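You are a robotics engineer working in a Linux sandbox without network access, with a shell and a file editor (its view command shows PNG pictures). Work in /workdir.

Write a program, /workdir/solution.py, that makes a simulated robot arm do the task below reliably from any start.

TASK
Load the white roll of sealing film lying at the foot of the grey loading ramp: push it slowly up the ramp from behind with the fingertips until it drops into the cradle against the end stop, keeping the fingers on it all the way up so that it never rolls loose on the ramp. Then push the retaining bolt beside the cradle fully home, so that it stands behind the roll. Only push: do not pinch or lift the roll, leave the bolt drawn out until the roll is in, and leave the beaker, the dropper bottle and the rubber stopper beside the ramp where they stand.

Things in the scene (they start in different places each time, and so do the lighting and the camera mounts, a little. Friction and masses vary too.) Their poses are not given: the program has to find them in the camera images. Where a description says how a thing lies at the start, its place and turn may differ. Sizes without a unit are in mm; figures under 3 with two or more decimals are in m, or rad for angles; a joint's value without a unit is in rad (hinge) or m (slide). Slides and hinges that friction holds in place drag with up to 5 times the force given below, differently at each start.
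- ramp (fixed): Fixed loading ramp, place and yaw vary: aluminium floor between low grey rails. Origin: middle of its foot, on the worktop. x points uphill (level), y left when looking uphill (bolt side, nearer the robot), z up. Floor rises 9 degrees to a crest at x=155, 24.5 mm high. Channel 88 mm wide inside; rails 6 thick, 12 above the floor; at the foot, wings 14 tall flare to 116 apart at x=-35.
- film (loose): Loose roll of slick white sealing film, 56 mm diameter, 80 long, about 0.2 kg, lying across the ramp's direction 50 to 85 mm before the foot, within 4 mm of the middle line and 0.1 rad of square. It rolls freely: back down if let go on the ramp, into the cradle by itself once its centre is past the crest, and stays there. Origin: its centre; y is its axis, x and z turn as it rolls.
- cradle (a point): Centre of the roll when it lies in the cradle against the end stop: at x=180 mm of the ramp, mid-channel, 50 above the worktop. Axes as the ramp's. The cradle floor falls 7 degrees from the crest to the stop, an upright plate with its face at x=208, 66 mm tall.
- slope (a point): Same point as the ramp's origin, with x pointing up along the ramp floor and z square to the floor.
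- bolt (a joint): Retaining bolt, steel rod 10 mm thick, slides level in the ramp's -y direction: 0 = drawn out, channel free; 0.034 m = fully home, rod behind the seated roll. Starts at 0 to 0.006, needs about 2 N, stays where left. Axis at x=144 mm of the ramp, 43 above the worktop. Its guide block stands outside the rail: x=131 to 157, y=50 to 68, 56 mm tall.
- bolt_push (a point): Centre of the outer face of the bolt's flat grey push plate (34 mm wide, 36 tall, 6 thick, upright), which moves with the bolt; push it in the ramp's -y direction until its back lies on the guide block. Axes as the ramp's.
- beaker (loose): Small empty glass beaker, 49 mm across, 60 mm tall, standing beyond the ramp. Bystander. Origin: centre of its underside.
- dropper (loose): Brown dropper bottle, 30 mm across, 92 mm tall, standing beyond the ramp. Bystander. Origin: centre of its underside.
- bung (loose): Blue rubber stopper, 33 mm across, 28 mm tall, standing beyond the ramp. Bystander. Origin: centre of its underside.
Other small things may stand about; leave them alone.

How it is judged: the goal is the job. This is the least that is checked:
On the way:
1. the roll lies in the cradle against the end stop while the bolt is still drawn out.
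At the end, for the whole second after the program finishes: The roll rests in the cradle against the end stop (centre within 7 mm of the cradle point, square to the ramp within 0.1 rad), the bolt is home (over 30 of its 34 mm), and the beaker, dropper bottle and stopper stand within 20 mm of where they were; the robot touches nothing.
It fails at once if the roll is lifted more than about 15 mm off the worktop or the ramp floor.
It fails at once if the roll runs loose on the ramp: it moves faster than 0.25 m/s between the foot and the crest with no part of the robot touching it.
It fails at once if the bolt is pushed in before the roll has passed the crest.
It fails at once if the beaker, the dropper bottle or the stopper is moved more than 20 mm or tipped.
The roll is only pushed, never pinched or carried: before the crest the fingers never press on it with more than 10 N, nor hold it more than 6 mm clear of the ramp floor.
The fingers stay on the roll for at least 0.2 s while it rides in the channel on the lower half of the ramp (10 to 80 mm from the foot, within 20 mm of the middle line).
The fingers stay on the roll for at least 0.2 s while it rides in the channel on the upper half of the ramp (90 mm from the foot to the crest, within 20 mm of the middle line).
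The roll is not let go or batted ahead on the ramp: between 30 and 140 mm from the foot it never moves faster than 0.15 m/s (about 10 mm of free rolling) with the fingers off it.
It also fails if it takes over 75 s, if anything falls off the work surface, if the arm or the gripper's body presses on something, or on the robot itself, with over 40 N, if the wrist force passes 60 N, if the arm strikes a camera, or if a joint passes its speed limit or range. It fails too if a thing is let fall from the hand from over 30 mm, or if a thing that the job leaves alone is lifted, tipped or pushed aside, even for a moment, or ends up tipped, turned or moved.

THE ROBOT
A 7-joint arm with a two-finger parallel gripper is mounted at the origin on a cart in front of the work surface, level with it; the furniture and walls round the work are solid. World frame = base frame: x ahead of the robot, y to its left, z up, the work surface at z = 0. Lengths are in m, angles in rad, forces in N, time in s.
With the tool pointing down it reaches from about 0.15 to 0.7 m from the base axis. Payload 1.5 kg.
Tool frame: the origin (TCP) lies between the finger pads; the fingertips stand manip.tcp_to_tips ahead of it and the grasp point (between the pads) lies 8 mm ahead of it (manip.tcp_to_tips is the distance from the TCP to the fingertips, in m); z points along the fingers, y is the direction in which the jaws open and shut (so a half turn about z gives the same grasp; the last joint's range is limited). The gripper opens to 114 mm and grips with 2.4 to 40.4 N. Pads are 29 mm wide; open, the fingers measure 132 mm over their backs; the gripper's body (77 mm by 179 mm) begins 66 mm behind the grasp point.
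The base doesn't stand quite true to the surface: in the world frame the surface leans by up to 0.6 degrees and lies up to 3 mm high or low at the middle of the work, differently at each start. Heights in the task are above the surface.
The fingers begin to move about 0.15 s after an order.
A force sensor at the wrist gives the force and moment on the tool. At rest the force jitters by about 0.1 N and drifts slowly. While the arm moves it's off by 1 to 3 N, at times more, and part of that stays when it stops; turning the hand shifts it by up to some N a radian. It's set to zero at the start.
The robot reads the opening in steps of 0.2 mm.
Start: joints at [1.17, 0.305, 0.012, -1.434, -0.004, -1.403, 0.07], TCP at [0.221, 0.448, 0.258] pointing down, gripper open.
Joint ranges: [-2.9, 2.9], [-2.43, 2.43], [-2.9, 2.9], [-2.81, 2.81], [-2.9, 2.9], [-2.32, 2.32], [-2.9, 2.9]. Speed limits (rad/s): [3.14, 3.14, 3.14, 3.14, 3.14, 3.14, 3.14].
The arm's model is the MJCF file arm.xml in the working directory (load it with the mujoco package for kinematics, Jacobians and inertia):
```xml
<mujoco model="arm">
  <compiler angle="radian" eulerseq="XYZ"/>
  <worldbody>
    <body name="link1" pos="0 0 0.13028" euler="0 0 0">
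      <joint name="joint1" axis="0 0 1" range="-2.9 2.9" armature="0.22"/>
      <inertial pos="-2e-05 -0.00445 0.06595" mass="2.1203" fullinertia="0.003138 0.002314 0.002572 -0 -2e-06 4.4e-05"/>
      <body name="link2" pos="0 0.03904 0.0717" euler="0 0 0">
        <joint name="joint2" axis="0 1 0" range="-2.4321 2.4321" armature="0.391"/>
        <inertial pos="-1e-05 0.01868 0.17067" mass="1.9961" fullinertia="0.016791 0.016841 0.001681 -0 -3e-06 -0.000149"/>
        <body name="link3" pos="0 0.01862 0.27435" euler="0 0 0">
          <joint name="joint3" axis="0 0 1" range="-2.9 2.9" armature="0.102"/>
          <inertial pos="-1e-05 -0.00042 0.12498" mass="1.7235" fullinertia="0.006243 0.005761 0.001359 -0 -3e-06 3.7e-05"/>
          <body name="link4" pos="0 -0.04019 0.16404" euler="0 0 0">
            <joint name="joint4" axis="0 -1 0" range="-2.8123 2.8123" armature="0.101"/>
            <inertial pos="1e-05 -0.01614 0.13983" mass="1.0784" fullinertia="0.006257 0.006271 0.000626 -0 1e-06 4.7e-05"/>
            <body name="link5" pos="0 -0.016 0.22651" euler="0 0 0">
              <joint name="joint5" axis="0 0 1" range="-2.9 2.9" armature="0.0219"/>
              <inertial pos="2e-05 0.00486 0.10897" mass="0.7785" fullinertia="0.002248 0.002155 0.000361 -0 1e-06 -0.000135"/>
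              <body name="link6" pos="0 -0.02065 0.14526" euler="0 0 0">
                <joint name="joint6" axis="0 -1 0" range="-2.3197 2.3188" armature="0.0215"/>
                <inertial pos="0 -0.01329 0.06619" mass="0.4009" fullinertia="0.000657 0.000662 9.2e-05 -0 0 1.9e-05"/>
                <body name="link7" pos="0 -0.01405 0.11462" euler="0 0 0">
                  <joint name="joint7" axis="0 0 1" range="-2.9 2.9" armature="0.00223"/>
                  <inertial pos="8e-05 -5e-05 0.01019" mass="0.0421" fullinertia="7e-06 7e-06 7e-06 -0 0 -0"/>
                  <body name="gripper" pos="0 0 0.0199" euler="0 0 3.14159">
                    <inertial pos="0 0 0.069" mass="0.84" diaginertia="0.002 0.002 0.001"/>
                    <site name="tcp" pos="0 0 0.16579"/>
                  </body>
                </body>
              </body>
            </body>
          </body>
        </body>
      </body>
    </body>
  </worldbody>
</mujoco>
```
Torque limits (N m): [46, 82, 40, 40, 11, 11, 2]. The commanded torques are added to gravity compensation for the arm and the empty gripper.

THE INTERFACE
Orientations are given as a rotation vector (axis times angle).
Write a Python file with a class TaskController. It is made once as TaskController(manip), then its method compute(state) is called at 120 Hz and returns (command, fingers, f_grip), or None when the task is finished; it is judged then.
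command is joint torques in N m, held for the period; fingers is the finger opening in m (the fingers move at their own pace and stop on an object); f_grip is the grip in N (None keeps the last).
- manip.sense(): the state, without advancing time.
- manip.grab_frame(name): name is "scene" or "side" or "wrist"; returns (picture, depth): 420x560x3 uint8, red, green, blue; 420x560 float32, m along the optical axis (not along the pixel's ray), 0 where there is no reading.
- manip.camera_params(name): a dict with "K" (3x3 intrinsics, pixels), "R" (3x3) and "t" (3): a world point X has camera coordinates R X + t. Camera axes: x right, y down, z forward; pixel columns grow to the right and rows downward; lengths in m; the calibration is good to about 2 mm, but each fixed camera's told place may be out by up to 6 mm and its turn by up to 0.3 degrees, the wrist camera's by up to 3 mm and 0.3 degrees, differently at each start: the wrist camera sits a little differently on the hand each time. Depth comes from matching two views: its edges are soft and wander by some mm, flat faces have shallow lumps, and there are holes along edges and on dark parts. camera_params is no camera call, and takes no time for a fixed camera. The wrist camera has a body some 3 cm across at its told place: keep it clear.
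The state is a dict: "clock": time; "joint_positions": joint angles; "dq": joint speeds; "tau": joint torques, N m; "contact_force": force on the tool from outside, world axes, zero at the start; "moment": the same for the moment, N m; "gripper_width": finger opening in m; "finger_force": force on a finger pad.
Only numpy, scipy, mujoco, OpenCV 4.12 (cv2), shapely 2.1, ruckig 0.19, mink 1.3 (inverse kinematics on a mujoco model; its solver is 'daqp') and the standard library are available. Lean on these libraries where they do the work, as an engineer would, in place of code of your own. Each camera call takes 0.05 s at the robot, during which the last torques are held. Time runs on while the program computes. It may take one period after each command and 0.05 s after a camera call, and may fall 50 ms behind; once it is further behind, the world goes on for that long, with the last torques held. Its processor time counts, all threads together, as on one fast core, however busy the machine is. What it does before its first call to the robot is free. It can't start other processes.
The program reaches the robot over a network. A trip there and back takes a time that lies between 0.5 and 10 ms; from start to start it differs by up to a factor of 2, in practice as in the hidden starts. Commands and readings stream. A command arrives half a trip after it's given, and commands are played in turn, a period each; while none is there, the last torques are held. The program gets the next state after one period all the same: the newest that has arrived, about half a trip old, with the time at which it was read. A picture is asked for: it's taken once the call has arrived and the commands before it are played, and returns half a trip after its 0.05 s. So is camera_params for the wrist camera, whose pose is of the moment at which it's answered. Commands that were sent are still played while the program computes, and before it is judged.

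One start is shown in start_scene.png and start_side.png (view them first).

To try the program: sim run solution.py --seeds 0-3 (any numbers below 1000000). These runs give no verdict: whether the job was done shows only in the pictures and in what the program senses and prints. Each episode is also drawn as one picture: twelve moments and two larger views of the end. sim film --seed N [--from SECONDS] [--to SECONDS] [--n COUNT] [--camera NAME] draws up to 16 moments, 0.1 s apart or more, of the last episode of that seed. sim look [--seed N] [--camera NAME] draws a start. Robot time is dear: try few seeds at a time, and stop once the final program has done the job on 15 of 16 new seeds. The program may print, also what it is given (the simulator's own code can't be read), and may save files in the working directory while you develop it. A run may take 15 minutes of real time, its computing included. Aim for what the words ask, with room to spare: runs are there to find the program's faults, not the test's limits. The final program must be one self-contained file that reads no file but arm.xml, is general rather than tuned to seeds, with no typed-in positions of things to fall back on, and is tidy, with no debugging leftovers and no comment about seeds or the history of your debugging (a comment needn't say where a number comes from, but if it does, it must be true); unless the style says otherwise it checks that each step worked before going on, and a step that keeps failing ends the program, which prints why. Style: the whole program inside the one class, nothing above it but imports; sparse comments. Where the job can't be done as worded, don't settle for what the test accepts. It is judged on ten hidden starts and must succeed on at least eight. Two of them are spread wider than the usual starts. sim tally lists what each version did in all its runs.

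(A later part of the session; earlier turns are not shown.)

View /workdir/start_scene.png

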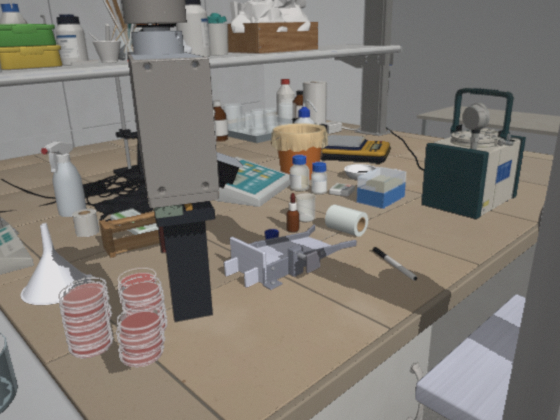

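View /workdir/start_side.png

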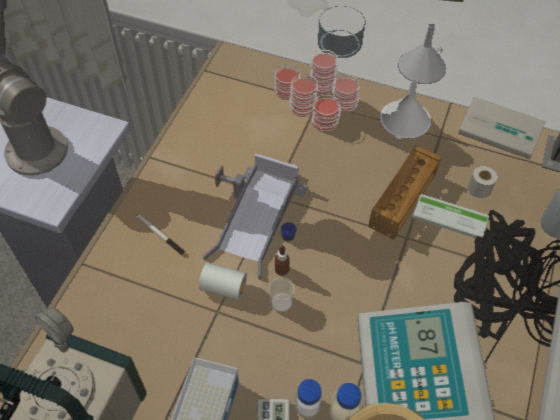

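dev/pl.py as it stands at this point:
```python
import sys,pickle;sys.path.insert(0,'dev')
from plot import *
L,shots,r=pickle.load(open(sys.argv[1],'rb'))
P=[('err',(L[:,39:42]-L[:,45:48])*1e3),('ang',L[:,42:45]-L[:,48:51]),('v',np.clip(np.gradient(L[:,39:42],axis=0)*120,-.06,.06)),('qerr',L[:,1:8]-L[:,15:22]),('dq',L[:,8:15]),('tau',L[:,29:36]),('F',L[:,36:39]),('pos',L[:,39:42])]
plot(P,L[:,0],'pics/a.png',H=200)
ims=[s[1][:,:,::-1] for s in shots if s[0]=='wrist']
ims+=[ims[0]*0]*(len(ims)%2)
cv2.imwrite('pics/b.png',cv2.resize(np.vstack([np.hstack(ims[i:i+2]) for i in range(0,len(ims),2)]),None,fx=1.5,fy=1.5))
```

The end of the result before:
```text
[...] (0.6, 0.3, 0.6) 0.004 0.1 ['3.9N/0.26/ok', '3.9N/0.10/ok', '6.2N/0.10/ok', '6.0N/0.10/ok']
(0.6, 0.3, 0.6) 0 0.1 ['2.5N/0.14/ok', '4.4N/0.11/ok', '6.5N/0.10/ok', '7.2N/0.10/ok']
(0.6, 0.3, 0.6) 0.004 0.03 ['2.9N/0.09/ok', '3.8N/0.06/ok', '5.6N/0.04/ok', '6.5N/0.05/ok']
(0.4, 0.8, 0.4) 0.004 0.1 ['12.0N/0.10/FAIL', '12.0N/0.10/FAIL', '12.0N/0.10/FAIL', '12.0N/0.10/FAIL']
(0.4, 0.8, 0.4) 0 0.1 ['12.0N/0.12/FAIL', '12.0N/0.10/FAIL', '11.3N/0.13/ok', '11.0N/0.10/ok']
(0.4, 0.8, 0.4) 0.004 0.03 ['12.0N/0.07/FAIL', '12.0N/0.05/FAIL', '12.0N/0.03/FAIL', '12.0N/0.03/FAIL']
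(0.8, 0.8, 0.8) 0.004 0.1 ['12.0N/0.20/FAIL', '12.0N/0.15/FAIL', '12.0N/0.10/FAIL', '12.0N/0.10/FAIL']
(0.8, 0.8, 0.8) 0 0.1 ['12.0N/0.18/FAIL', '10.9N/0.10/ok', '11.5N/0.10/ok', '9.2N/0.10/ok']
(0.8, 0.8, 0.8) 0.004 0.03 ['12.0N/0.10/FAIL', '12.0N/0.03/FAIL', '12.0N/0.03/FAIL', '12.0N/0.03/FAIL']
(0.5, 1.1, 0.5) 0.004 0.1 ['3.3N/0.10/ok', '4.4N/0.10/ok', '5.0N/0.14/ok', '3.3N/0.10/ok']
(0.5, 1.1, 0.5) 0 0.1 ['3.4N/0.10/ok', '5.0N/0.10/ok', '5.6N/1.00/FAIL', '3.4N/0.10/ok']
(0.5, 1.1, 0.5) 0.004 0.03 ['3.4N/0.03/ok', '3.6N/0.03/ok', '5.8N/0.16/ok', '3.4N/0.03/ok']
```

```bash
cd /workdir; cat > solution.py <<'E'
import cv2
import mink
import mujoco
import numpy as np
import ruckig
from scipy.optimize import least_squares
from scipy.spatial.transform import Rotation


class TaskController:
    """Pushes the roll up the ramp with the back of the shut fingers, then pushes the bolt home.

    A hand pose is (x, y, z of the fingertips, roll, pitch, yaw); zero angles point straight down.
    The jaws lie along the ramp, so that the gripper's narrow side faces the bystanders.
    """

    DT = 1 / 120
    TORQUE_MAX = np.array([46, 82, 40, 40, 11, 11, 2.0])
    KP = np.array([200, 450, 100, 150, 25, 25, 2.5])
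    KD = np.array([10, 18, 4.5, 5.5, 0.9, 0.9, 0.08])
    COULOMB = np.array([0.85, 1.3, 0.6, 0.5, 0.22, 0.2, 0.06])
    VISCOUS = np.array([2, 3, 1.5, 1.5, 0.4, 0.4, 0.07])
    BACKLASH = 0.006

    CREST, CREST_Z, STOP = 0.155, 0.0245, 0.208
    CRADLE = np.array([0.180, 0.0, 0.050])
    RADIUS = 0.028
    BOLT_X, BOLT_TRAVEL, PLATE_Y = 0.144, 0.034, 0.108
    FINGER_HALF_THICK, FINGER_HALF_WIDE = 0.010, 0.0145
    TIP_CLEARANCE, HOVER = 0.016, 0.12

    class Failure(Exception):
        pass

    def __init__(self, manip):
        cv2.setNumThreads(1)
        self.model = mujoco.MjModel.from_xml_path("arm.xml")
        self.data = mujoco.MjData(self.model)
        self.ik = mink.Configuration(self.model)
        self.hand_task = mink.FrameTask("tcp", "site", 1.0, 1.0)
        self.elbow_task = mink.PostureTask(self.model, [0, 0, 0.1, 0, 0, 0, 0])
        self.limits = [mink.ConfigurationLimit(self.model)]
        self.manip = manip
        self.tips = manip.tcp_to_tips
        self.job = self.run()

    def compute(self, state):
        self.state = state
        try:
            next(self.job)
        except StopIteration:
            return None
        except self.Failure as why:
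            print(f"Stopped: {why}")
            return None
        self.force += 0.15 * (state["contact_force"] - self.force)
        return self.torque(), 0.0, 20.0

    # The job

    def run(self):
        self.start_servo()
        yield from self.hold(0.3)
        yield from self.find_ramp()
        yield from self.look()
        for _ in range(2):
            yield from self.push_roll()
            yield from self.look()
            if self.seated():
                break
        else:
            raise self.Failure("the roll is not in the cradle after two pushes")
        for force in (15, 22, 28):
            yield from self.push_bolt(force)
            yield from self.look()
            if not self.seated():
                raise self.Failure("the roll has left the cradle")
            if self.bolt > self.BOLT_TRAVEL - 0.002:
                print("Done: the roll is in the cradle and the bolt is home")
                return
        raise self.Failure(f"the bolt stops at {self.bolt * 1000:.0f} mm")

    def seated(self):
        return np.linalg.norm(self.roll[:3] - self.CRADLE) < 0.007 and abs(self.roll[3]) < 0.1

    def push_roll(self):
        if self.bolt > 0.012:
            raise self.Failure("the bolt is not drawn out")
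        touch = self.roll[0] - self.RADIUS - self.FINGER_HALF_THICK
        start = touch - 0.010
        end = self.CREST + 0.016 - self.RADIUS - self.FINGER_HALF_THICK

        def path(x):
            return self.at(x, 0, self.floor(x + self.FINGER_HALF_THICK) + self.TIP_CLEARANCE)

        yield from self.move(self.at(start, 0, self.HOVER))
        yield from self.lower(path(start))
        yield from self.tare()
        reached, jammed = yield from self.travel(path, start, end, 0.025, limit=6)
        if jammed:
            print("The roll jammed: letting it back down")
            reached, _ = yield from self.travel(path, reached, start, 0.025)
        yield from self.hold(0.6)
        yield from self.move(path(reached - 0.01), 0.04)
        yield from self.move(self.at(reached - 0.01, 0, self.HOVER))

    def push_bolt(self, force):
        touch = self.PLATE_Y + self.FINGER_HALF_WIDE
        start = touch - self.bolt + 0.012

        def path(y):
            return self.at(self.BOLT_X, y, 0.032)

        yield from self.move(self.at(self.BOLT_X, start, self.HOVER))
        yield from self.lower(path(start))
        yield from self.tare()
        unloaded = self.trim.copy()
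        reached, _ = yield from self.travel(path, start, touch - self.BOLT_TRAVEL - 0.02, 0.014, limit=force)
        for _ in range(round(3 / self.DT)):
            if self.load() > force:
                break
            yield from self.hold(self.DT)
        for _ in self.travel(path, reached, start, 0.06):
            self.trim += 0.04 * (unloaded - self.trim)
            yield
        yield from self.move(self.at(self.BOLT_X, start, self.HOVER))

    def lower(self, pose):
        above = self.goal
        yield from self.tare()
        if (yield from self.move(pose, 0.07, limit=7)):
            yield from self.move(above)
            raise self.Failure("the hand met something on its way down")

    # Seeing

    def find_ramp(self):
        for _ in range(3):
            points = self.cloud("side")
            points = points[(np.hypot(*points[:, :2].T) < 0.95) & (points[:, 2] > -0.03)]
            self.plane = self.fit_worktop(points)
            score, self.ramp = self.search_ramp(points)
            yield from self.hold(0.1)
            if score > 0.65:
                break
        else:
            raise self.Failure("the side camera does not show the ramp")
        over = self.at(0.06, 0.08, 0)
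        over[2] = self.goal[2]
        yield from self.move(over, 0.35)

    def look(self):
        """Measures the worktop, ramp, roll and bolt with the wrist camera."""
        for height in (0.19, 0.22, 0.17):
            yield from self.move(self.at(0.06, 0.08, height))
            yield from self.hold(0.4)
            points = self.cloud("wrist")
            self.plane = self.fit_worktop(points)
            yield from self.hold(0.05)
            if not self.fit_ramp(points):
                continue
            yield from self.hold(0.05)
            self.points = self.on_ramp(points, self.ramp)
            self.roll, self.bolt = self.fit_roll(self.points), self.fit_bolt(self.points)
            yield from self.hold(0.05)
            if self.roll is not None and self.bolt is not None:
                return
        raise self.Failure("the wrist camera does not show the ramp, the roll and the bolt")

    def cloud(self, name):
        camera = self.manip.camera_params(name)
        _, depth = self.manip.grab_frame(name)
        jump = cv2.morphologyEx(depth, cv2.MORPH_GRADIENT, np.ones((3, 3), np.uint8))
        v, u = np.nonzero((depth > 0) & (jump < 0.008 + 0.008 * depth))
        rays = np.c_[u, v, np.ones(len(u))] @ np.linalg.inv(camera["K"]).T
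        return (rays * depth[v, u, None] - camera["t"]) @ camera["R"]

    def fit_worktop(self, points):
        p = points[::7]
        p = p[abs(p[:, 2]) < 0.025]
        if len(p) < 500:
            raise self.Failure("the worktop is not in view")
        terms = np.c_[p[:, :2], np.ones(len(p))]
        plane = np.array([0, 0, np.median(p[:, 2])])
        for band in (0.01, 0.006, 0.004, 0.003):
            near = abs(p[:, 2] - terms @ plane) < band
            plane = np.linalg.lstsq(terms[near], p[near, 2], rcond=None)[0]
        return plane

    def search_ramp(self, points):
        """Best (score, (x, y, yaw)) of the ramp's height profile, with the bolt toward the robot."""
        cell, n, middle = 0.005, 400, 0.1
        index = np.floor(points[:, :2] / cell + n / 2).astype(int) @ [n, 1]
        count = np.bincount(index, minlength=n * n)
        height = np.bincount(index, self.on_ramp(points, (0, 0, 0))[:, 2], n * n) / np.where(count, count, np.nan)
        height = height.astype(np.float32)
        grid = np.meshgrid(np.arange(-0.02, 0.21, 0.02), [-0.07, -0.03, -0.01, 0.01, 0.03, 0.07])
        x = np.r_[grid[0].ravel(), np.full(5, self.STOP + 0.003)]
        y = np.r_[grid[1].ravel(), np.linspace(-0.04, 0.04, 5)]
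        expected = np.where(x > self.STOP, 0.055, self.floor(x) * (abs(y) < 0.05)).astype(np.float32)
        tolerance = np.where(x > self.STOP, 0.02, 0.005).astype(np.float32)
        spots = np.flatnonzero(abs(height - self.floor(middle)) < 0.004)
        if not len(spots):
            return 0, None
        found = []
        for yaw in np.radians(np.arange(0, 181, 4)):
            offsets = np.c_[x - middle, y] @ self.turn(yaw).T
            cells = spots[:, None] + np.round(offsets / cell).astype(int) @ [n, 1]
            miss = (height.take(cells, mode="clip") - expected) / tolerance
            score = np.nan_to_num(1 / (1 + miss**2), nan=0.3).mean(axis=1)
            spot = (np.array(divmod(spots[score.argmax()], n)) + 0.5 - n / 2) * cell
            found.append((score.max(), (*(spot - self.turn(yaw) @ [middle, 0]), yaw)))
        return max(found)

    def fit_ramp(self, points):
        x, y, z = self.on_ramp(points, self.ramp).T
        points = points[(x > 0) & (x < 0.23) & (abs(y) < 0.07) & (z > 0.004) & (z < 0.07)]
        if len(points) < 2000:
            return False
        points = points[:: len(points) // 2000]
        ramp = self.ramp
        for scale in (0.004, 0.001):
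            fit = least_squares(lambda pose: self.ramp_distance(self.on_ramp(points, pose)), ramp,
                                loss="cauchy", f_scale=scale, x_scale=[1, 1, 10], ftol=1e-4, max_nfev=20)
            ramp = fit.x
        if np.mean(abs(fit.fun) < 0.002) < 0.5:
            return False
        self.ramp = ramp
        return True

    def ramp_distance(self, p):
        """Signed distance to the floor, rails, end stop and guide block."""
        x, y, z = p.T
        over, side = z - self.floor(x), abs(y)
        rails = np.maximum(abs(side - 0.047) - 0.003, over - 0.012)
        channel = np.maximum(np.minimum(np.maximum(over, side - 0.05), rails), x - self.STOP)
        stop = np.max([abs(x - self.STOP - 0.003) - 0.003, side - 0.05, z - 0.066], axis=0)
        block = np.max([abs(x - self.BOLT_X) - 0.013, abs(y - 0.059) - 0.009, z - 0.056], axis=0)
        return np.min([channel, stop, block], axis=0)

    def fit_roll(self, p):
        """The roll's (x, y, z, skew) in the ramp's frame, or None."""
        x, y, z = p.T
        over = z - self.floor(x)
        p = p[(x > -0.125) & (x < self.STOP - 0.004) & (abs(y) < 0.049) & (over > 0.036) & (over < 0.062)]
        if len(p) < 500:
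            return None
        p = p[:: len(p) // 1500 + 1]
        guess = np.median(p[:, 0])

        def miss(roll):
            along = (p[:, 0] - roll[0]) * np.cos(roll[2]) + p[:, 1] * np.sin(roll[2])
            return np.hypot(along, p[:, 2] - roll[1]) - self.RADIUS

        fit = least_squares(miss, [guess, self.floor(guess) + self.RADIUS, 0], loss="cauchy",
                            f_scale=0.0015, x_scale=[1, 1, 30], ftol=1e-4, max_nfev=30)
        on = abs(fit.fun) < 0.002
        if on.mean() < 0.6:
            return None
        return np.array([fit.x[0], np.percentile(p[on, 1], [2, 98]).mean(), fit.x[1], fit.x[2]])

    def fit_bolt(self, p):
        """The bolt's travel, from the top edge of its push plate, or None."""
        x, y, z = p.T
        top = y[(abs(x - self.BOLT_X) < 0.015) & (y > 0.06) & (y < 0.12) & (z > 0.059) & (z < 0.065)]
        return self.PLATE_Y - 0.003 - np.median(top) if len(top) > 15 else None

    # The ramp's frame

    @staticmethod
    def turn(yaw):
        return np.array([[np.cos(yaw), -np.sin(yaw)], [np.sin(yaw), np.cos(yaw)]])

    def floor(self, x):
        return np.interp(x, [0, self.CREST, self.STOP], [0, self.CREST_Z, 0.018])

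    def on_ramp(self, points, ramp):
        height = points[:, 2] - points[:, :2] @ self.plane[:2] - self.plane[2]
        return np.c_[(points[:, :2] - ramp[:2]) @ self.turn(ramp[2]), height]

    def at(self, x, y, z):
        """The hand pose that has the fingertips at this point of the ramp's frame."""
        xy = self.ramp[:2] + self.turn(self.ramp[2]) @ [x, y]
        return np.r_[xy, z + self.plane @ [*xy, 1], 0, 0, self.ramp[2] - np.pi / 2]

    # Moving

    def start_servo(self):
        q = self.state["joint_positions"]
        self.ik.update(q)
        self.elbow_task.set_target(q)
        self.motor, self.last_q = q.copy(), q.copy()
        self.dq_ref, self.trim = np.zeros(7), np.zeros(7)
        self.force, self.force_zero = np.zeros(3), np.zeros(3)
        tcp = self.ik.get_transform_frame_to_world("tcp", "site")
        axes = tcp.rotation().as_matrix()
        angles = Rotation.from_matrix(axes * [1, -1, -1]).as_euler("xyz")
        self.goal = np.r_[tcp.translation() + self.tips * axes[:, 2], angles]

    def follow(self, goal):
        self.goal = goal
        axes = Rotation.from_euler("xyz", goal[3:]).as_matrix() * [1, -1, -1]
        tcp = goal[:3] - self.tips * axes[:, 2]
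        self.hand_task.set_target(mink.SE3.from_rotation_and_translation(mink.SO3.from_matrix(axes), tcp))
        dq = mink.solve_ik(self.ik, [self.hand_task, self.elbow_task], self.DT, "daqp", 1e-8, limits=self.limits)
        if abs(dq).max() > 2.2:
            raise self.Failure("the hand's path is out of reach")
        self.ik.integrate_inplace(dq, self.DT)
        self.dq_ref, self.ddq_ref = dq, (dq - self.dq_ref) / self.DT

    def torque(self):
        q, dq = self.state["joint_positions"], self.state["dq"]
        self.data.qpos[:] = q
        mujoco.mj_forward(self.model, self.data)
        inertial = np.zeros(7)
        mujoco.mj_mulM(self.model, self.data, inertial, self.ddq_ref)
        # The spring acts on the motor side of the gears' play; on the link side it would hunt.
        self.motor += self.DT * (dq + 1.5 * (q - self.motor))
        self.motor = np.clip(self.motor, q - self.BACKLASH, q + self.BACKLASH)
        error = self.ik.q - self.motor
        link_speed, self.last_q = (q - self.last_q) / self.DT, q
        self.trim += 1.5 * self.DT * self.KP * (error - np.clip(error, -0.0005, 0.0005))
        self.trim = np.clip(self.trim, -0.7 * self.TORQUE_MAX, 0.7 * self.TORQUE_MAX)
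        damping = self.KD * (self.dq_ref - dq + 0.25 * np.clip(self.dq_ref - link_speed, -0.2, 0.2))
        friction = (self.COULOMB + 0.13 * abs(self.data.qfrc_bias)) * np.tanh(self.dq_ref / 0.005)
        tau = self.KP * error + self.trim + damping + inertial + friction + self.VISCOUS * self.dq_ref
        return np.clip(tau, -self.TORQUE_MAX, self.TORQUE_MAX)

    def hold(self, seconds):
        for _ in range(round(seconds / self.DT)):
            self.follow(self.goal)
            yield

    def tare(self):
        yield from self.hold(0.3)
        self.force_zero = self.force.copy()

    def load(self):
        return np.linalg.norm(self.force - self.force_zero)

    def travel(self, path, start, end, speed, limit=np.inf):
        """Follows path(s), braking if the load passes the limit; returns (s reached, braked)."""
        timing, wanted, step = ruckig.Ruckig(1, self.DT), ruckig.InputParameter(1), ruckig.OutputParameter(1)
        wanted.current_position, wanted.target_position = [start], [end]
        wanted.max_velocity, wanted.max_acceleration, wanted.max_jerk = [speed], [0.2 + 2 * speed], [2 + 8 * speed]
        braked, result = False, ruckig.Result.Working
        while result == ruckig.Result.Working:
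            if self.load() > limit:
                braked, wanted.control_interface = True, ruckig.ControlInterface.Velocity
            result = timing.update(wanted, step)
            step.pass_to_input(wanted)
            self.follow(path(step.new_position[0]))
            yield
        return step.new_position[0], braked

    def move(self, pose, speed=0.2, limit=np.inf):
        """Moves in a straight line; returns whether the load limit cut the move short."""
        origin, change = self.goal, pose - self.goal
        length = max(np.linalg.norm(change[:3]), 0.3 * np.linalg.norm(change[3:]), 1e-6)
        _, braked = yield from self.travel(lambda s: origin + change * s / length, 0, length, speed, limit)
        return braked
E
cat > dev/wrap_tail.py <<'E'


import pickle, time
_Base = TaskController
class TaskController(_Base):
    def __init__(s, manip):
        class Tap:
            tcp_to_tips = manip.tcp_to_tips
            def camera_params(_, n):
                s.cam = manip.camera_params(n); return s.cam
            def grab_frame(_, n):
                r = manip.grab_frame(n); s.shots.append((n, r[0], r[1], s.cam, s.state)); return r
        s.log=[]; s.shots=[]; s.tag=None
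        super().__init__(Tap())
    def compute(s, st):
        r = super().compute(st)
        if r is None:
            pickle.dump((np.array(s.log), s.shots, s.ramp), open('/workdir/data/run_%s.pkl' % s.tag, 'wb')); print('log', s.tag)
            return None
        ax = s.data.site_xmat[0].reshape(3,3)
        s.log.append(np.r_[st['clock'], st['joint_positions'], st['dq'], s.ik.q, s.dq_ref, r[0], s.force - s.force_zero, s.data.site_xpos[0]+s.tips*ax[:,2], Rotation.from_matrix(ax*[1,-1,-1]).as_euler('xyz'), s.goal, st['moment']])
        return r
    def search_ramp(s, p):
        r = super().search_ramp(p); print('search', round(float(r[0]),2), np.round(r[1],3)); s.tag = s.tag or '%.0f_%.0f' % (r[1][0]*1e3, -r[1][1]*1e3); return r
    def look(s):
        yield from super().look()
        print('t=%.1f ramp' % s.state['clock'], np.round(s.ramp,4), 'roll', np.round(s.roll*1e3,1), 'bolt %.1f' % (s.bolt*1e3))
    def travel(s, path, start, end, speed, limit=np.inf):
        n = len(s.log)
        r = yield from super().travel(path, start, end, speed, limit)
        if limit < 100:
            L = np.array(s.log[n:]); print('  guarded v=%g to %.4f braked %s peak %.1f N, err max mm' % (speed, r[0], r[1], np.linalg.norm(L[:,36:39],axis=1).max()), (abs(L[:,39:42]-L[:,45:48]).max(0)*1e3).round(1))
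        return r
E
cat > dev/t4.py <<'E'
import sys,pickle,glob,time,numpy as np
sys.path.insert(0,'.')
from solution import TaskController as T
class M:
    tcp_to_tips=.019
    def camera_params(s,n):return s.shot[3]
    def grab_frame(s,n):return s.shot[1:3]
m=M();c=T(m)
def side(sh):
    m.shot=sh;t=time.time();p=c.cloud('side');p=p[(np.hypot(*p[:,:2].T)<.95)&(p[:,2]>-.03)];c.plane=c.fit_worktop(p);sc,c.ramp=c.search_ramp(p);t=time.time()-t
    q=c.on_ramp(p,c.ramp);k=~((abs(q[:,0]-.06)<.2)&(abs(q[:,1])<.07))
    print('side',len(p),sc,np.round(c.ramp,3),'t %.2f'%t,'rival',c.search_ramp(p[k]))
for f in sorted(glob.glob('data/cap*')):
    d=pickle.load(open(f,'rb'));side(('side',*d['side'][0],d['side'][1]))
L,shots,r=pickle.load(open(glob.glob('data/look_*')[0],'rb'))
side(shots[0]);r0=np.array(c.ramp)
for sh in shots[1:4]:
  for dr in ((0,0,0),(.02,.015,.1),(-.02,-.02,-.1),(.02,-.025,-.1)):
    m.shot=sh;c.ramp=r0+dr;t=time.time();p=c.cloud('wrist');c.plane=c.fit_worktop(p);t1=time.time();ok=c.fit_ramp(p);t2=time.time();q=c.on_ramp(p,c.ramp)
    print(ok,c.ramp.round(4),c.fit_roll(q).round(4),c.fit_bolt(q),np.diff([t,t1,t2,time.time()]).round(3))
E
OMP_NUM_THREADS=1 python dev/t4.py
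```

```text
side 132388 0.8411224 [ 0.561 -0.077  1.606] t 0.19 rival (np.float32(0.55584157), (np.float64(0.7000393406584089), np.float64(0.2647816145433212), np.float64(1.1868238913561442)))
side 136185 0.7680097 [ 0.617 -0.097  1.466] t 0.13 rival (np.float32(0.5833246), (np.float64(0.4116921895599668), np.float64(0.07547042737240037), np.float64(1.8151424220741028)))
side 134448 0.8339519 [ 0.595 -0.116  1.745] t 0.09 rival (np.float32(0.5621473), (np.float64(0.7396852399266194), np.float64(0.11170883091822408), np.float64(0.20943951023931956)))
side 130689 0.83403295 [ 0.649 -0.167  1.536] t 0.08 rival (np.float32(0.5662026), (np.float64(0.6775), np.float64(0.2908974596215561), np.float64(1.0471975511965976)))
side 134947 0.85888475 [ 0.564 -0.202  1.536] t 0.16 rival (np.float32(0.59706867), (np.float64(0.7363738304061681), np.float64(0.10493626441830009), np.float64(0.2792526803190927)))
True [ 0.5637 -0.2039  1.5401] [-0.0578 -0.0036  0.0278  0.0761] 0.006963219096525017 [0.025 0.033 0.025]
True [ 0.5636 -0.199   1.539 ] [-0.0628 -0.0038  0.0278  0.0772] 0.006952965485107349 [0.083 0.037 0.028]
True [ 0.5634 -0.1994  1.5381] [-0.0624 -0.0041  0.0278  0.0781] 0.007018413576266466 [0.057 0.037 0.024]
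True [ 0.5687 -0.2013  1.4329] [-0.0612 -0.0045  0.0278  0.1833] -0.013504632307860726 [0.023 0.082 0.022]
True [ 0.5636 -0.2039  1.5402] [-0.0575 -0.0035  0.0278  0.0758] 0.006842937762656445 [0.025 0.026 0.027]
True [ 0.5638 -0.1986  1.5406] [-0.0628 -0.0035  0.0278  0.0753] 0.00677063706262046 [0.044 0.071 0.039]
True [ 0.5634 -0.199   1.5378] [-0.0625 -0.0039  0.0278  0.0782] 0.0066629394711755635 [0.026 0.039 0.026]
True [ 0.5639 -0.1996  1.5416] [-0.0618 -0.0033  0.0278  0.0743] 0.00689506039163186 [0.027 0.072 0.025]
True [ 0.5637 -0.2039  1.5417] [-0.0576 -0.0032  0.0279  0.0743] 0.007042338130269929 [0.029 0.027 0.022]
True [ 0.5636 -0.1986  1.5402] [-0.0629 -0.0036  0.0279  0.0758] 0.007165336477158224 [0.024 0.034 0.021]
True [ 0.5635 -0.1991  1.5389] [-0.0624 -0.0037  0.0279  0.0771] 0.007010717791658766 [0.044 0.036 0.019]
True [ 0.564  -0.1999  1.543 ] [-0.0616 -0.003   0.0279  0.073 ] 0.007131087147487253 [0.022 0.073 0.024]
```

```bash
cd /workdir; python - <<'E'
s=open('solution.py').read()
a=s.index("    def fit_ramp(");b=s.index("    def ramp_distance")
s=s[:a]+'''    def fit_ramp(self, points):
        ramp = self.ramp
        for scale, margin in ((0.006, 0.03), (0.003, 0.015), (0.001, 0.005)):
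            x, y, z = self.on_ramp(points, ramp).T
            p = points[(x > 0) & (x < self.STOP + margin) & (abs(y) < 0.05 + margin) & (z > 0.004) & (z < 0.07)]
            if len(p) < 2000:
                return False
            p = p[:: len(p) // 2000]
            fit = least_squares(lambda pose: self.ramp_distance(self.on_ramp(p, pose)), ramp,
                                loss="cauchy", f_scale=scale, x_scale=[1, 1, 10], ftol=1e-4, max_nfev=20)
            ramp = fit.x
        if np.mean(abs(fit.fun) < 0.002) < 0.9:
            return False
        self.ramp = ramp
        return True

'''+s[b:]
s=s.replace("[abs(x - self.STOP - 0.003) - 0.003, side","[self.STOP - x, side").replace("channel = np.maximum(np.minimum(np.maximum(over, side - 0.05), rails), x - self.STOP)","channel = np.minimum(np.maximum(over, side - 0.05), rails)")
s=s.replace("            if not self.fit_ramp(points):\n                continue\n","            self.located = self.located or self.fit_ramp(points)\n            if not self.located:\n                continue\n")
s=s.replace("        self.job = self.run()","        self.located = False\n        self.job = self.run()")
open('solution.py','w').write(s)
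E
sed -i 's/print(ok,c.ramp.round(4)/print(ok,np.round(c.ramp,4)/' dev/t4.py;  sed 's/        if np.mean(abs(fit.fun) < 0.002) < 0.9:/        print(np.mean(abs(fit.fun) < 0.002))\n&/' solution.py > /tmp/solution.py;  OMP_NUM_THREADS=1 python -c "
exec(open('dev/t4.py').read().replace(\"insert(0,'.')\",\"insert(0,'/tmp')\"))" | grep -v side
```

```text
0.9641509433962264
True [ 0.5637 -0.1989  1.541 ] [-0.0628 -0.0036  0.0278  0.0752] 0.007123825068378692 [0.03  0.145 0.026]
0.9636792452830188
True [ 0.5638 -0.1989  1.5417] [-0.0629 -0.0035  0.0278  0.0745] 0.007208895891647152 [0.073 0.173 0.025]
0.9655822725129656
True [ 0.5637 -0.1989  1.5412] [-0.0629 -0.0036  0.0278  0.075 ] 0.007201616036202785 [0.024 0.074 0.028]
0.9650778669183577
True [ 0.5638 -0.1989  1.541 ] [-0.0629 -0.0036  0.0278  0.0752] 0.007117868549272044 [0.026 0.1   0.024]
0.9741935483870968
True [ 0.5636 -0.1986  1.5393] [-0.0629 -0.0037  0.0278  0.0766] 0.006821278682016249 [0.022 0.059 0.026]
0.975682382133995
True [ 0.5637 -0.1986  1.54  ] [-0.0629 -0.0036  0.0278  0.0759] 0.006828893481090642 [0.026 0.072 0.022]
0.9717261904761905
True [ 0.5637 -0.1986  1.5408] [-0.0628 -0.0035  0.0278  0.0752] 0.006879734433551721 [0.022 0.07  0.027]
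0.9721946375372393
True [ 0.5638 -0.1986  1.5408] [-0.0628 -0.0035  0.0278  0.0752] 0.006835707417618395 [0.025 0.084 0.025]
0.970193740685544
True [ 0.5638 -0.1987  1.5413] [-0.0629 -0.0033  0.0279  0.0747] 0.0070938909141776 [0.027 0.063 0.025]
0.971201588877855
True [ 0.5638 -0.1987  1.5419] [-0.0628 -0.0032  0.0279  0.0741] 0.007160260205577043 [0.028 0.07  0.021]
0.9732009925558313
True [ 0.5638 -0.1987  1.5411] [-0.0628 -0.0033  0.0279  0.0749] 0.007071556907106841 [0.022 0.063 0.024]
0.9711872826626925
True [ 0.5638 -0.1986  1.5414] [-0.0629 -0.0033  0.0279  0.0746] 0.0070870678289571415 [0.03  0.074 0.024]
```

```bash
cd /workdir; sed -i 's/< 0.002) < 0.9:/< 0.002) < 0.85:/' solution.py; cat solution.py dev/wrap_tail.py > dev/logged.py; sim run dev/logged.py --seeds 16; python dev/pl.py $(ls -t data/run_* | head -1)
```

```text
seed 16: ran (34.54 s, 0.27 s of it while the program computed)
  peaks (forces smoothed over 0.04 s; joint_speed as a share of its limit): {'wrist_N': 16.11, 'joint_speed': 0.29}
  printed:
    search 0.83 [ 0.569 -0.202  1.536]
    t=4.5 ramp [ 0.5635 -0.1985  1.5393] roll [-63.   -3.7  27.8  74.9] bolt 7.3
      guarded v=0.07 to 0.1040 braked False peak 1.0 N, err max mm [2.7 1.9 2. ]
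      guarded v=0.025 to 0.1330 braked False peak 1.2 N, err max mm [2.6 4.6 3.2]
    t=22.2 ramp [ 0.5635 -0.1985  1.5393] roll [180.2   0.4  49.5   1.7] bolt 7.2
      guarded v=0.07 to 0.0880 braked False peak 1.1 N, err max mm [2.5 1.7 1.9]
      guarded v=0.014 to 0.0753 braked True peak 15.9 N, err max mm [17.3  1.3  1.3]
    t=33.2 ramp [ 0.5635 -0.1985  1.5393] roll [180.2   0.2  49.6  -0.7] bolt 34.9
    Done: the roll is in the cradle and the bolt is home
    log 569_202
seed 16 drawn, picture: /workdir/pics/film_10_16.png
1 run
```

View /workdir/pics/film_10_16.png

View /workdir/pics/a.png

View /workdir/pics/b.png

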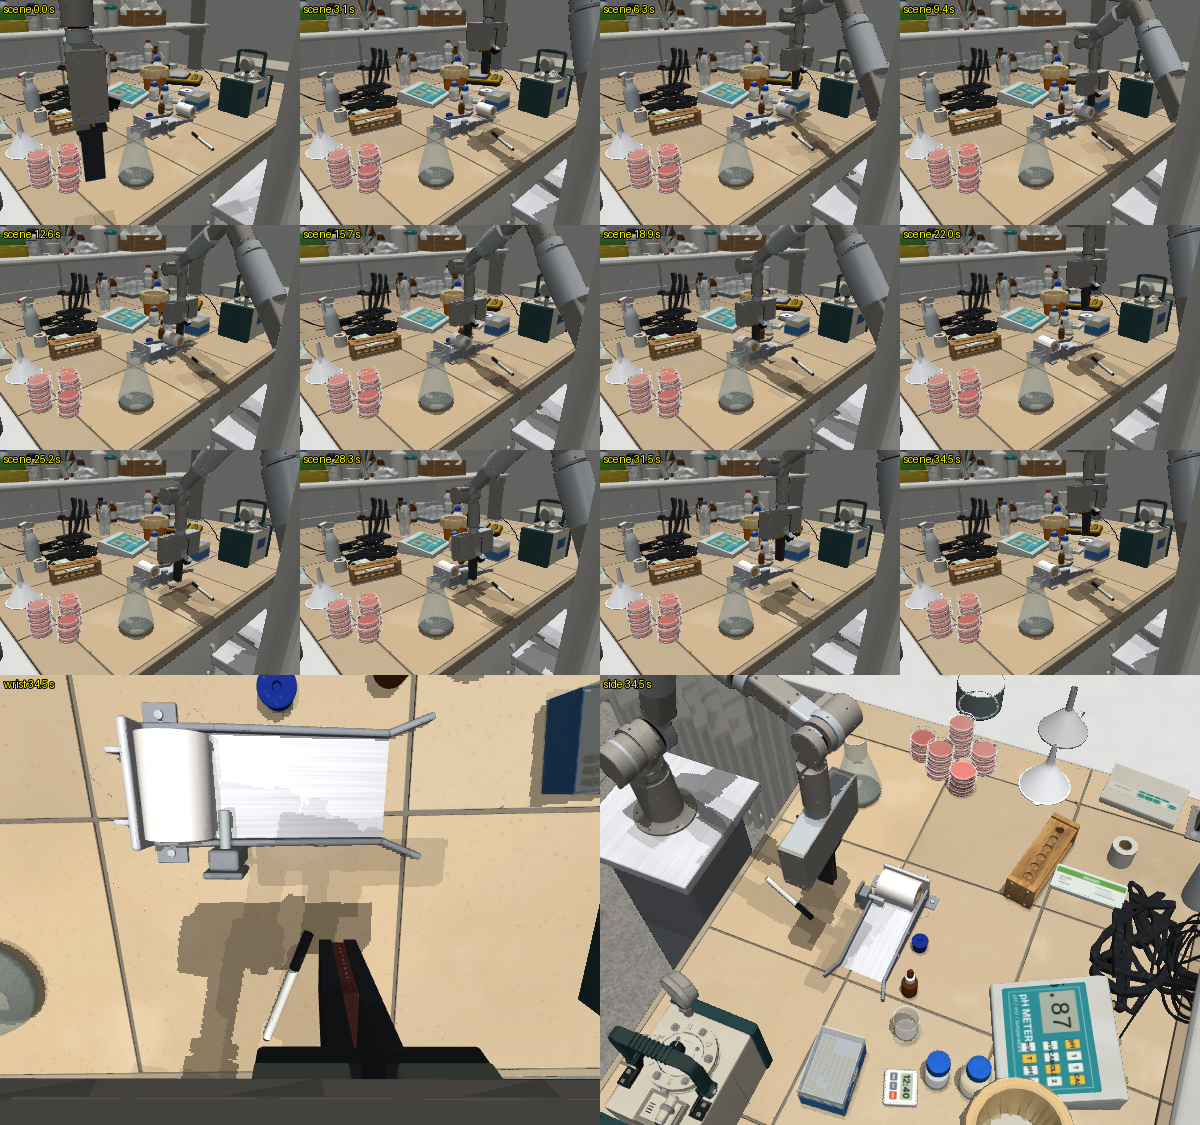

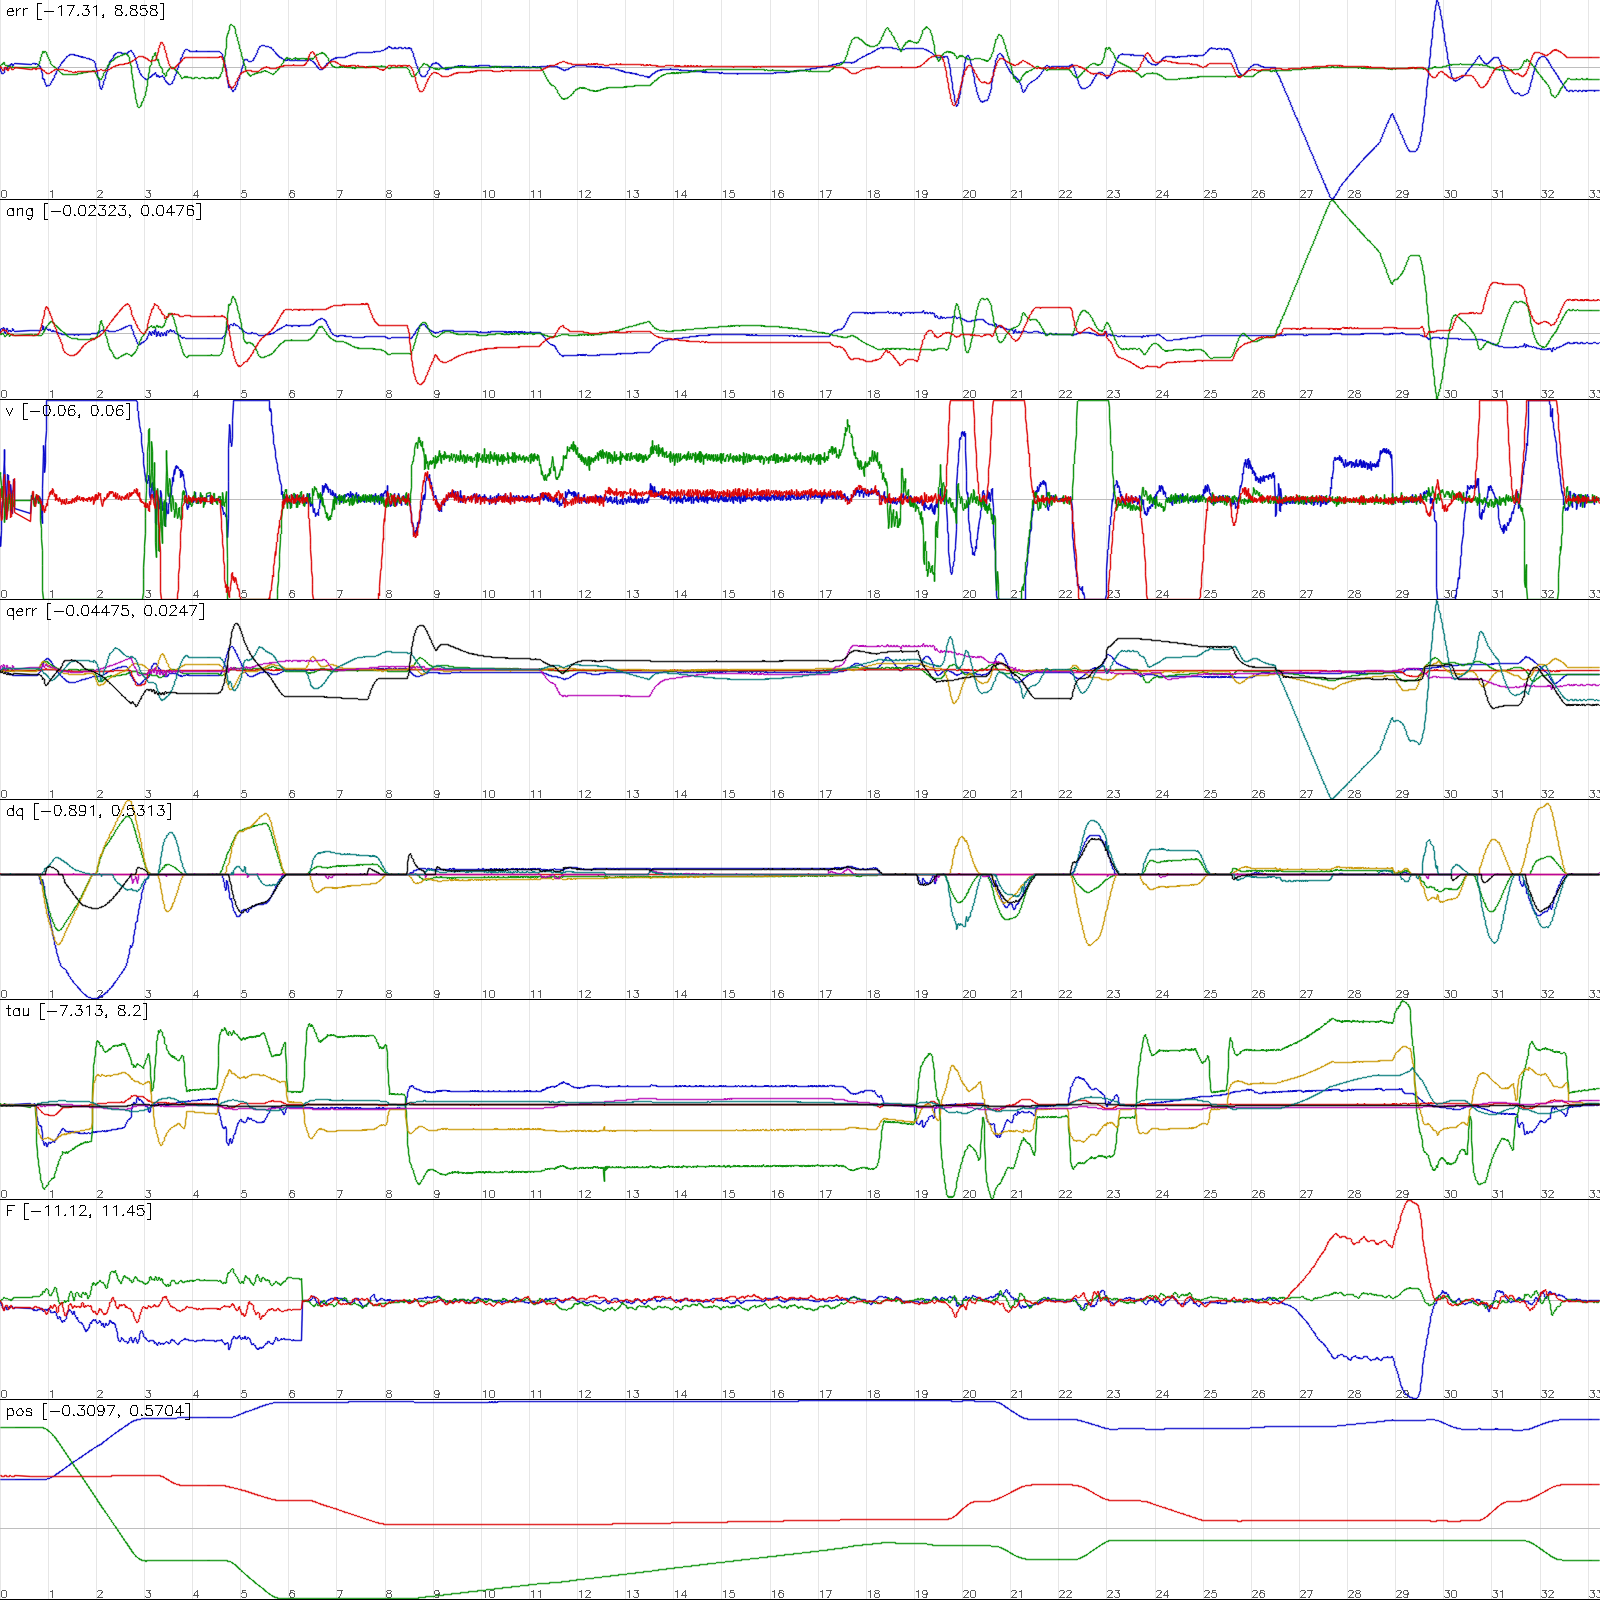

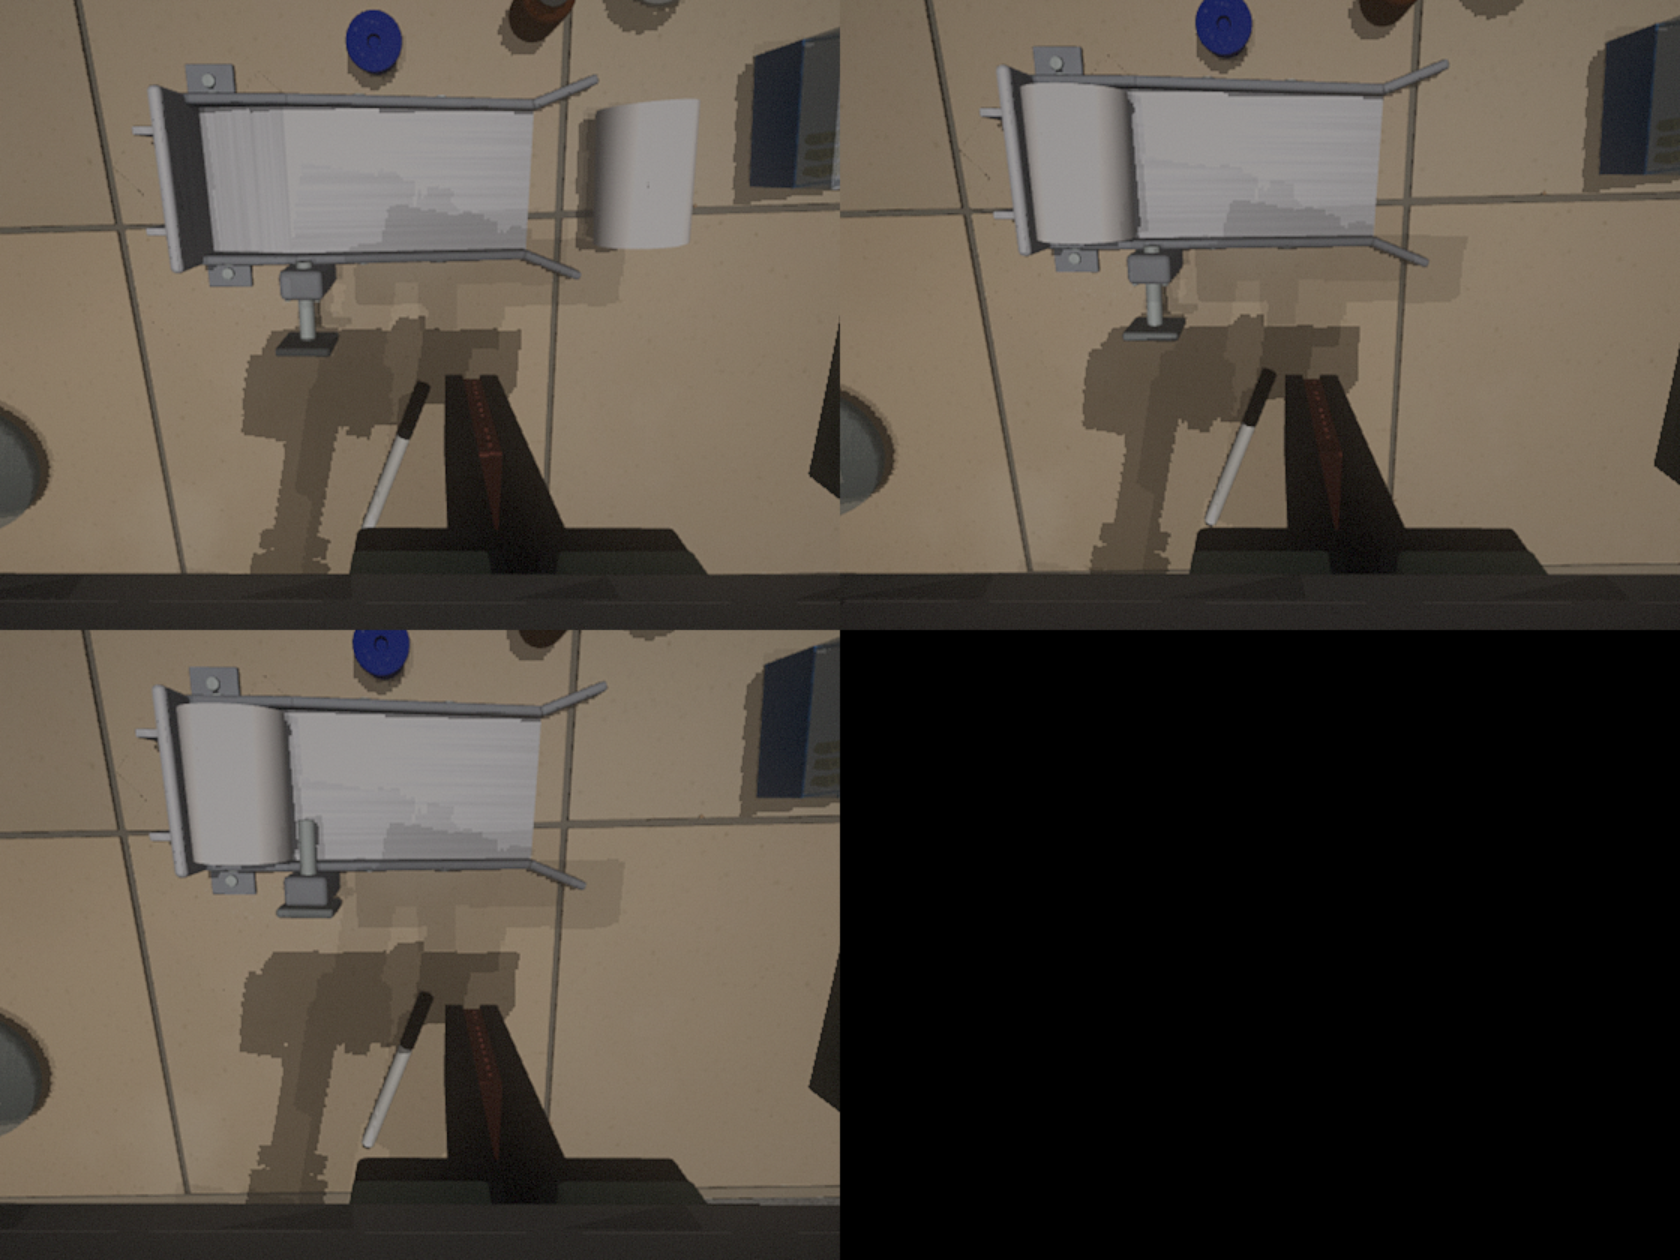

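```bash
cd /workdir; cat > dev/t5.py <<'E'
import sys,pickle,glob,time,numpy as np,cv2
sys.path.insert(0,'.')
from solution import TaskController as T
class M:
    tcp_to_tips=.019
    def camera_params(s,n):return s.shot[3]
    def grab_frame(s,n):return s.shot[1:3]
m=M();c=T(m)
L,shots,r=pickle.load(open('data/run_569_202.pkl','rb'));out=[]
_,sh2,_=pickle.load(open(glob.glob('data/look_*')[0],'rb'))
for sh in (shots[0],shots[1],sh2[4]):
    m.shot=sh;p=c.cloud(sh[0]);p=p[(p[:,2]>.01)&(p[:,2]<.3)];p=p[np.argsort(p[:,2])]
    I=np.zeros((1000,700,3),np.uint8);u=((p[:,0]-.35)*1500).astype(int);v=((0.1-p[:,1])*1500).astype(int);k=(u>=0)&(u<699)&(v>=0)&(v<999)
    col=cv2.applyColorMap(np.clip(p[:,2]/.25*255,0,255).astype(np.uint8)[:,None],cv2.COLORMAP_TURBO)[:,0]
    for a in(0,1):
        for b in(0,1):I[v[k]+a,u[k]+b]=col[k]
    for g in range(0,1000,75):
        cv2.line(I,(g,0),(g,1000),(70,70,70));cv2.line(I,(0,g),(700,g),(70,70,70));cv2.putText(I,'%.2f'%(.35+g/1500),(g,12),0,.4,(255,255,255));cv2.putText(I,'%.2f'%(.1-g/1500),(0,g),0,.4,(255,255,255))
    out.append(I)
cv2.imwrite('pics/a.png',np.hstack(out))
E
python dev/t5.py
```

View /workdir/pics/a.png

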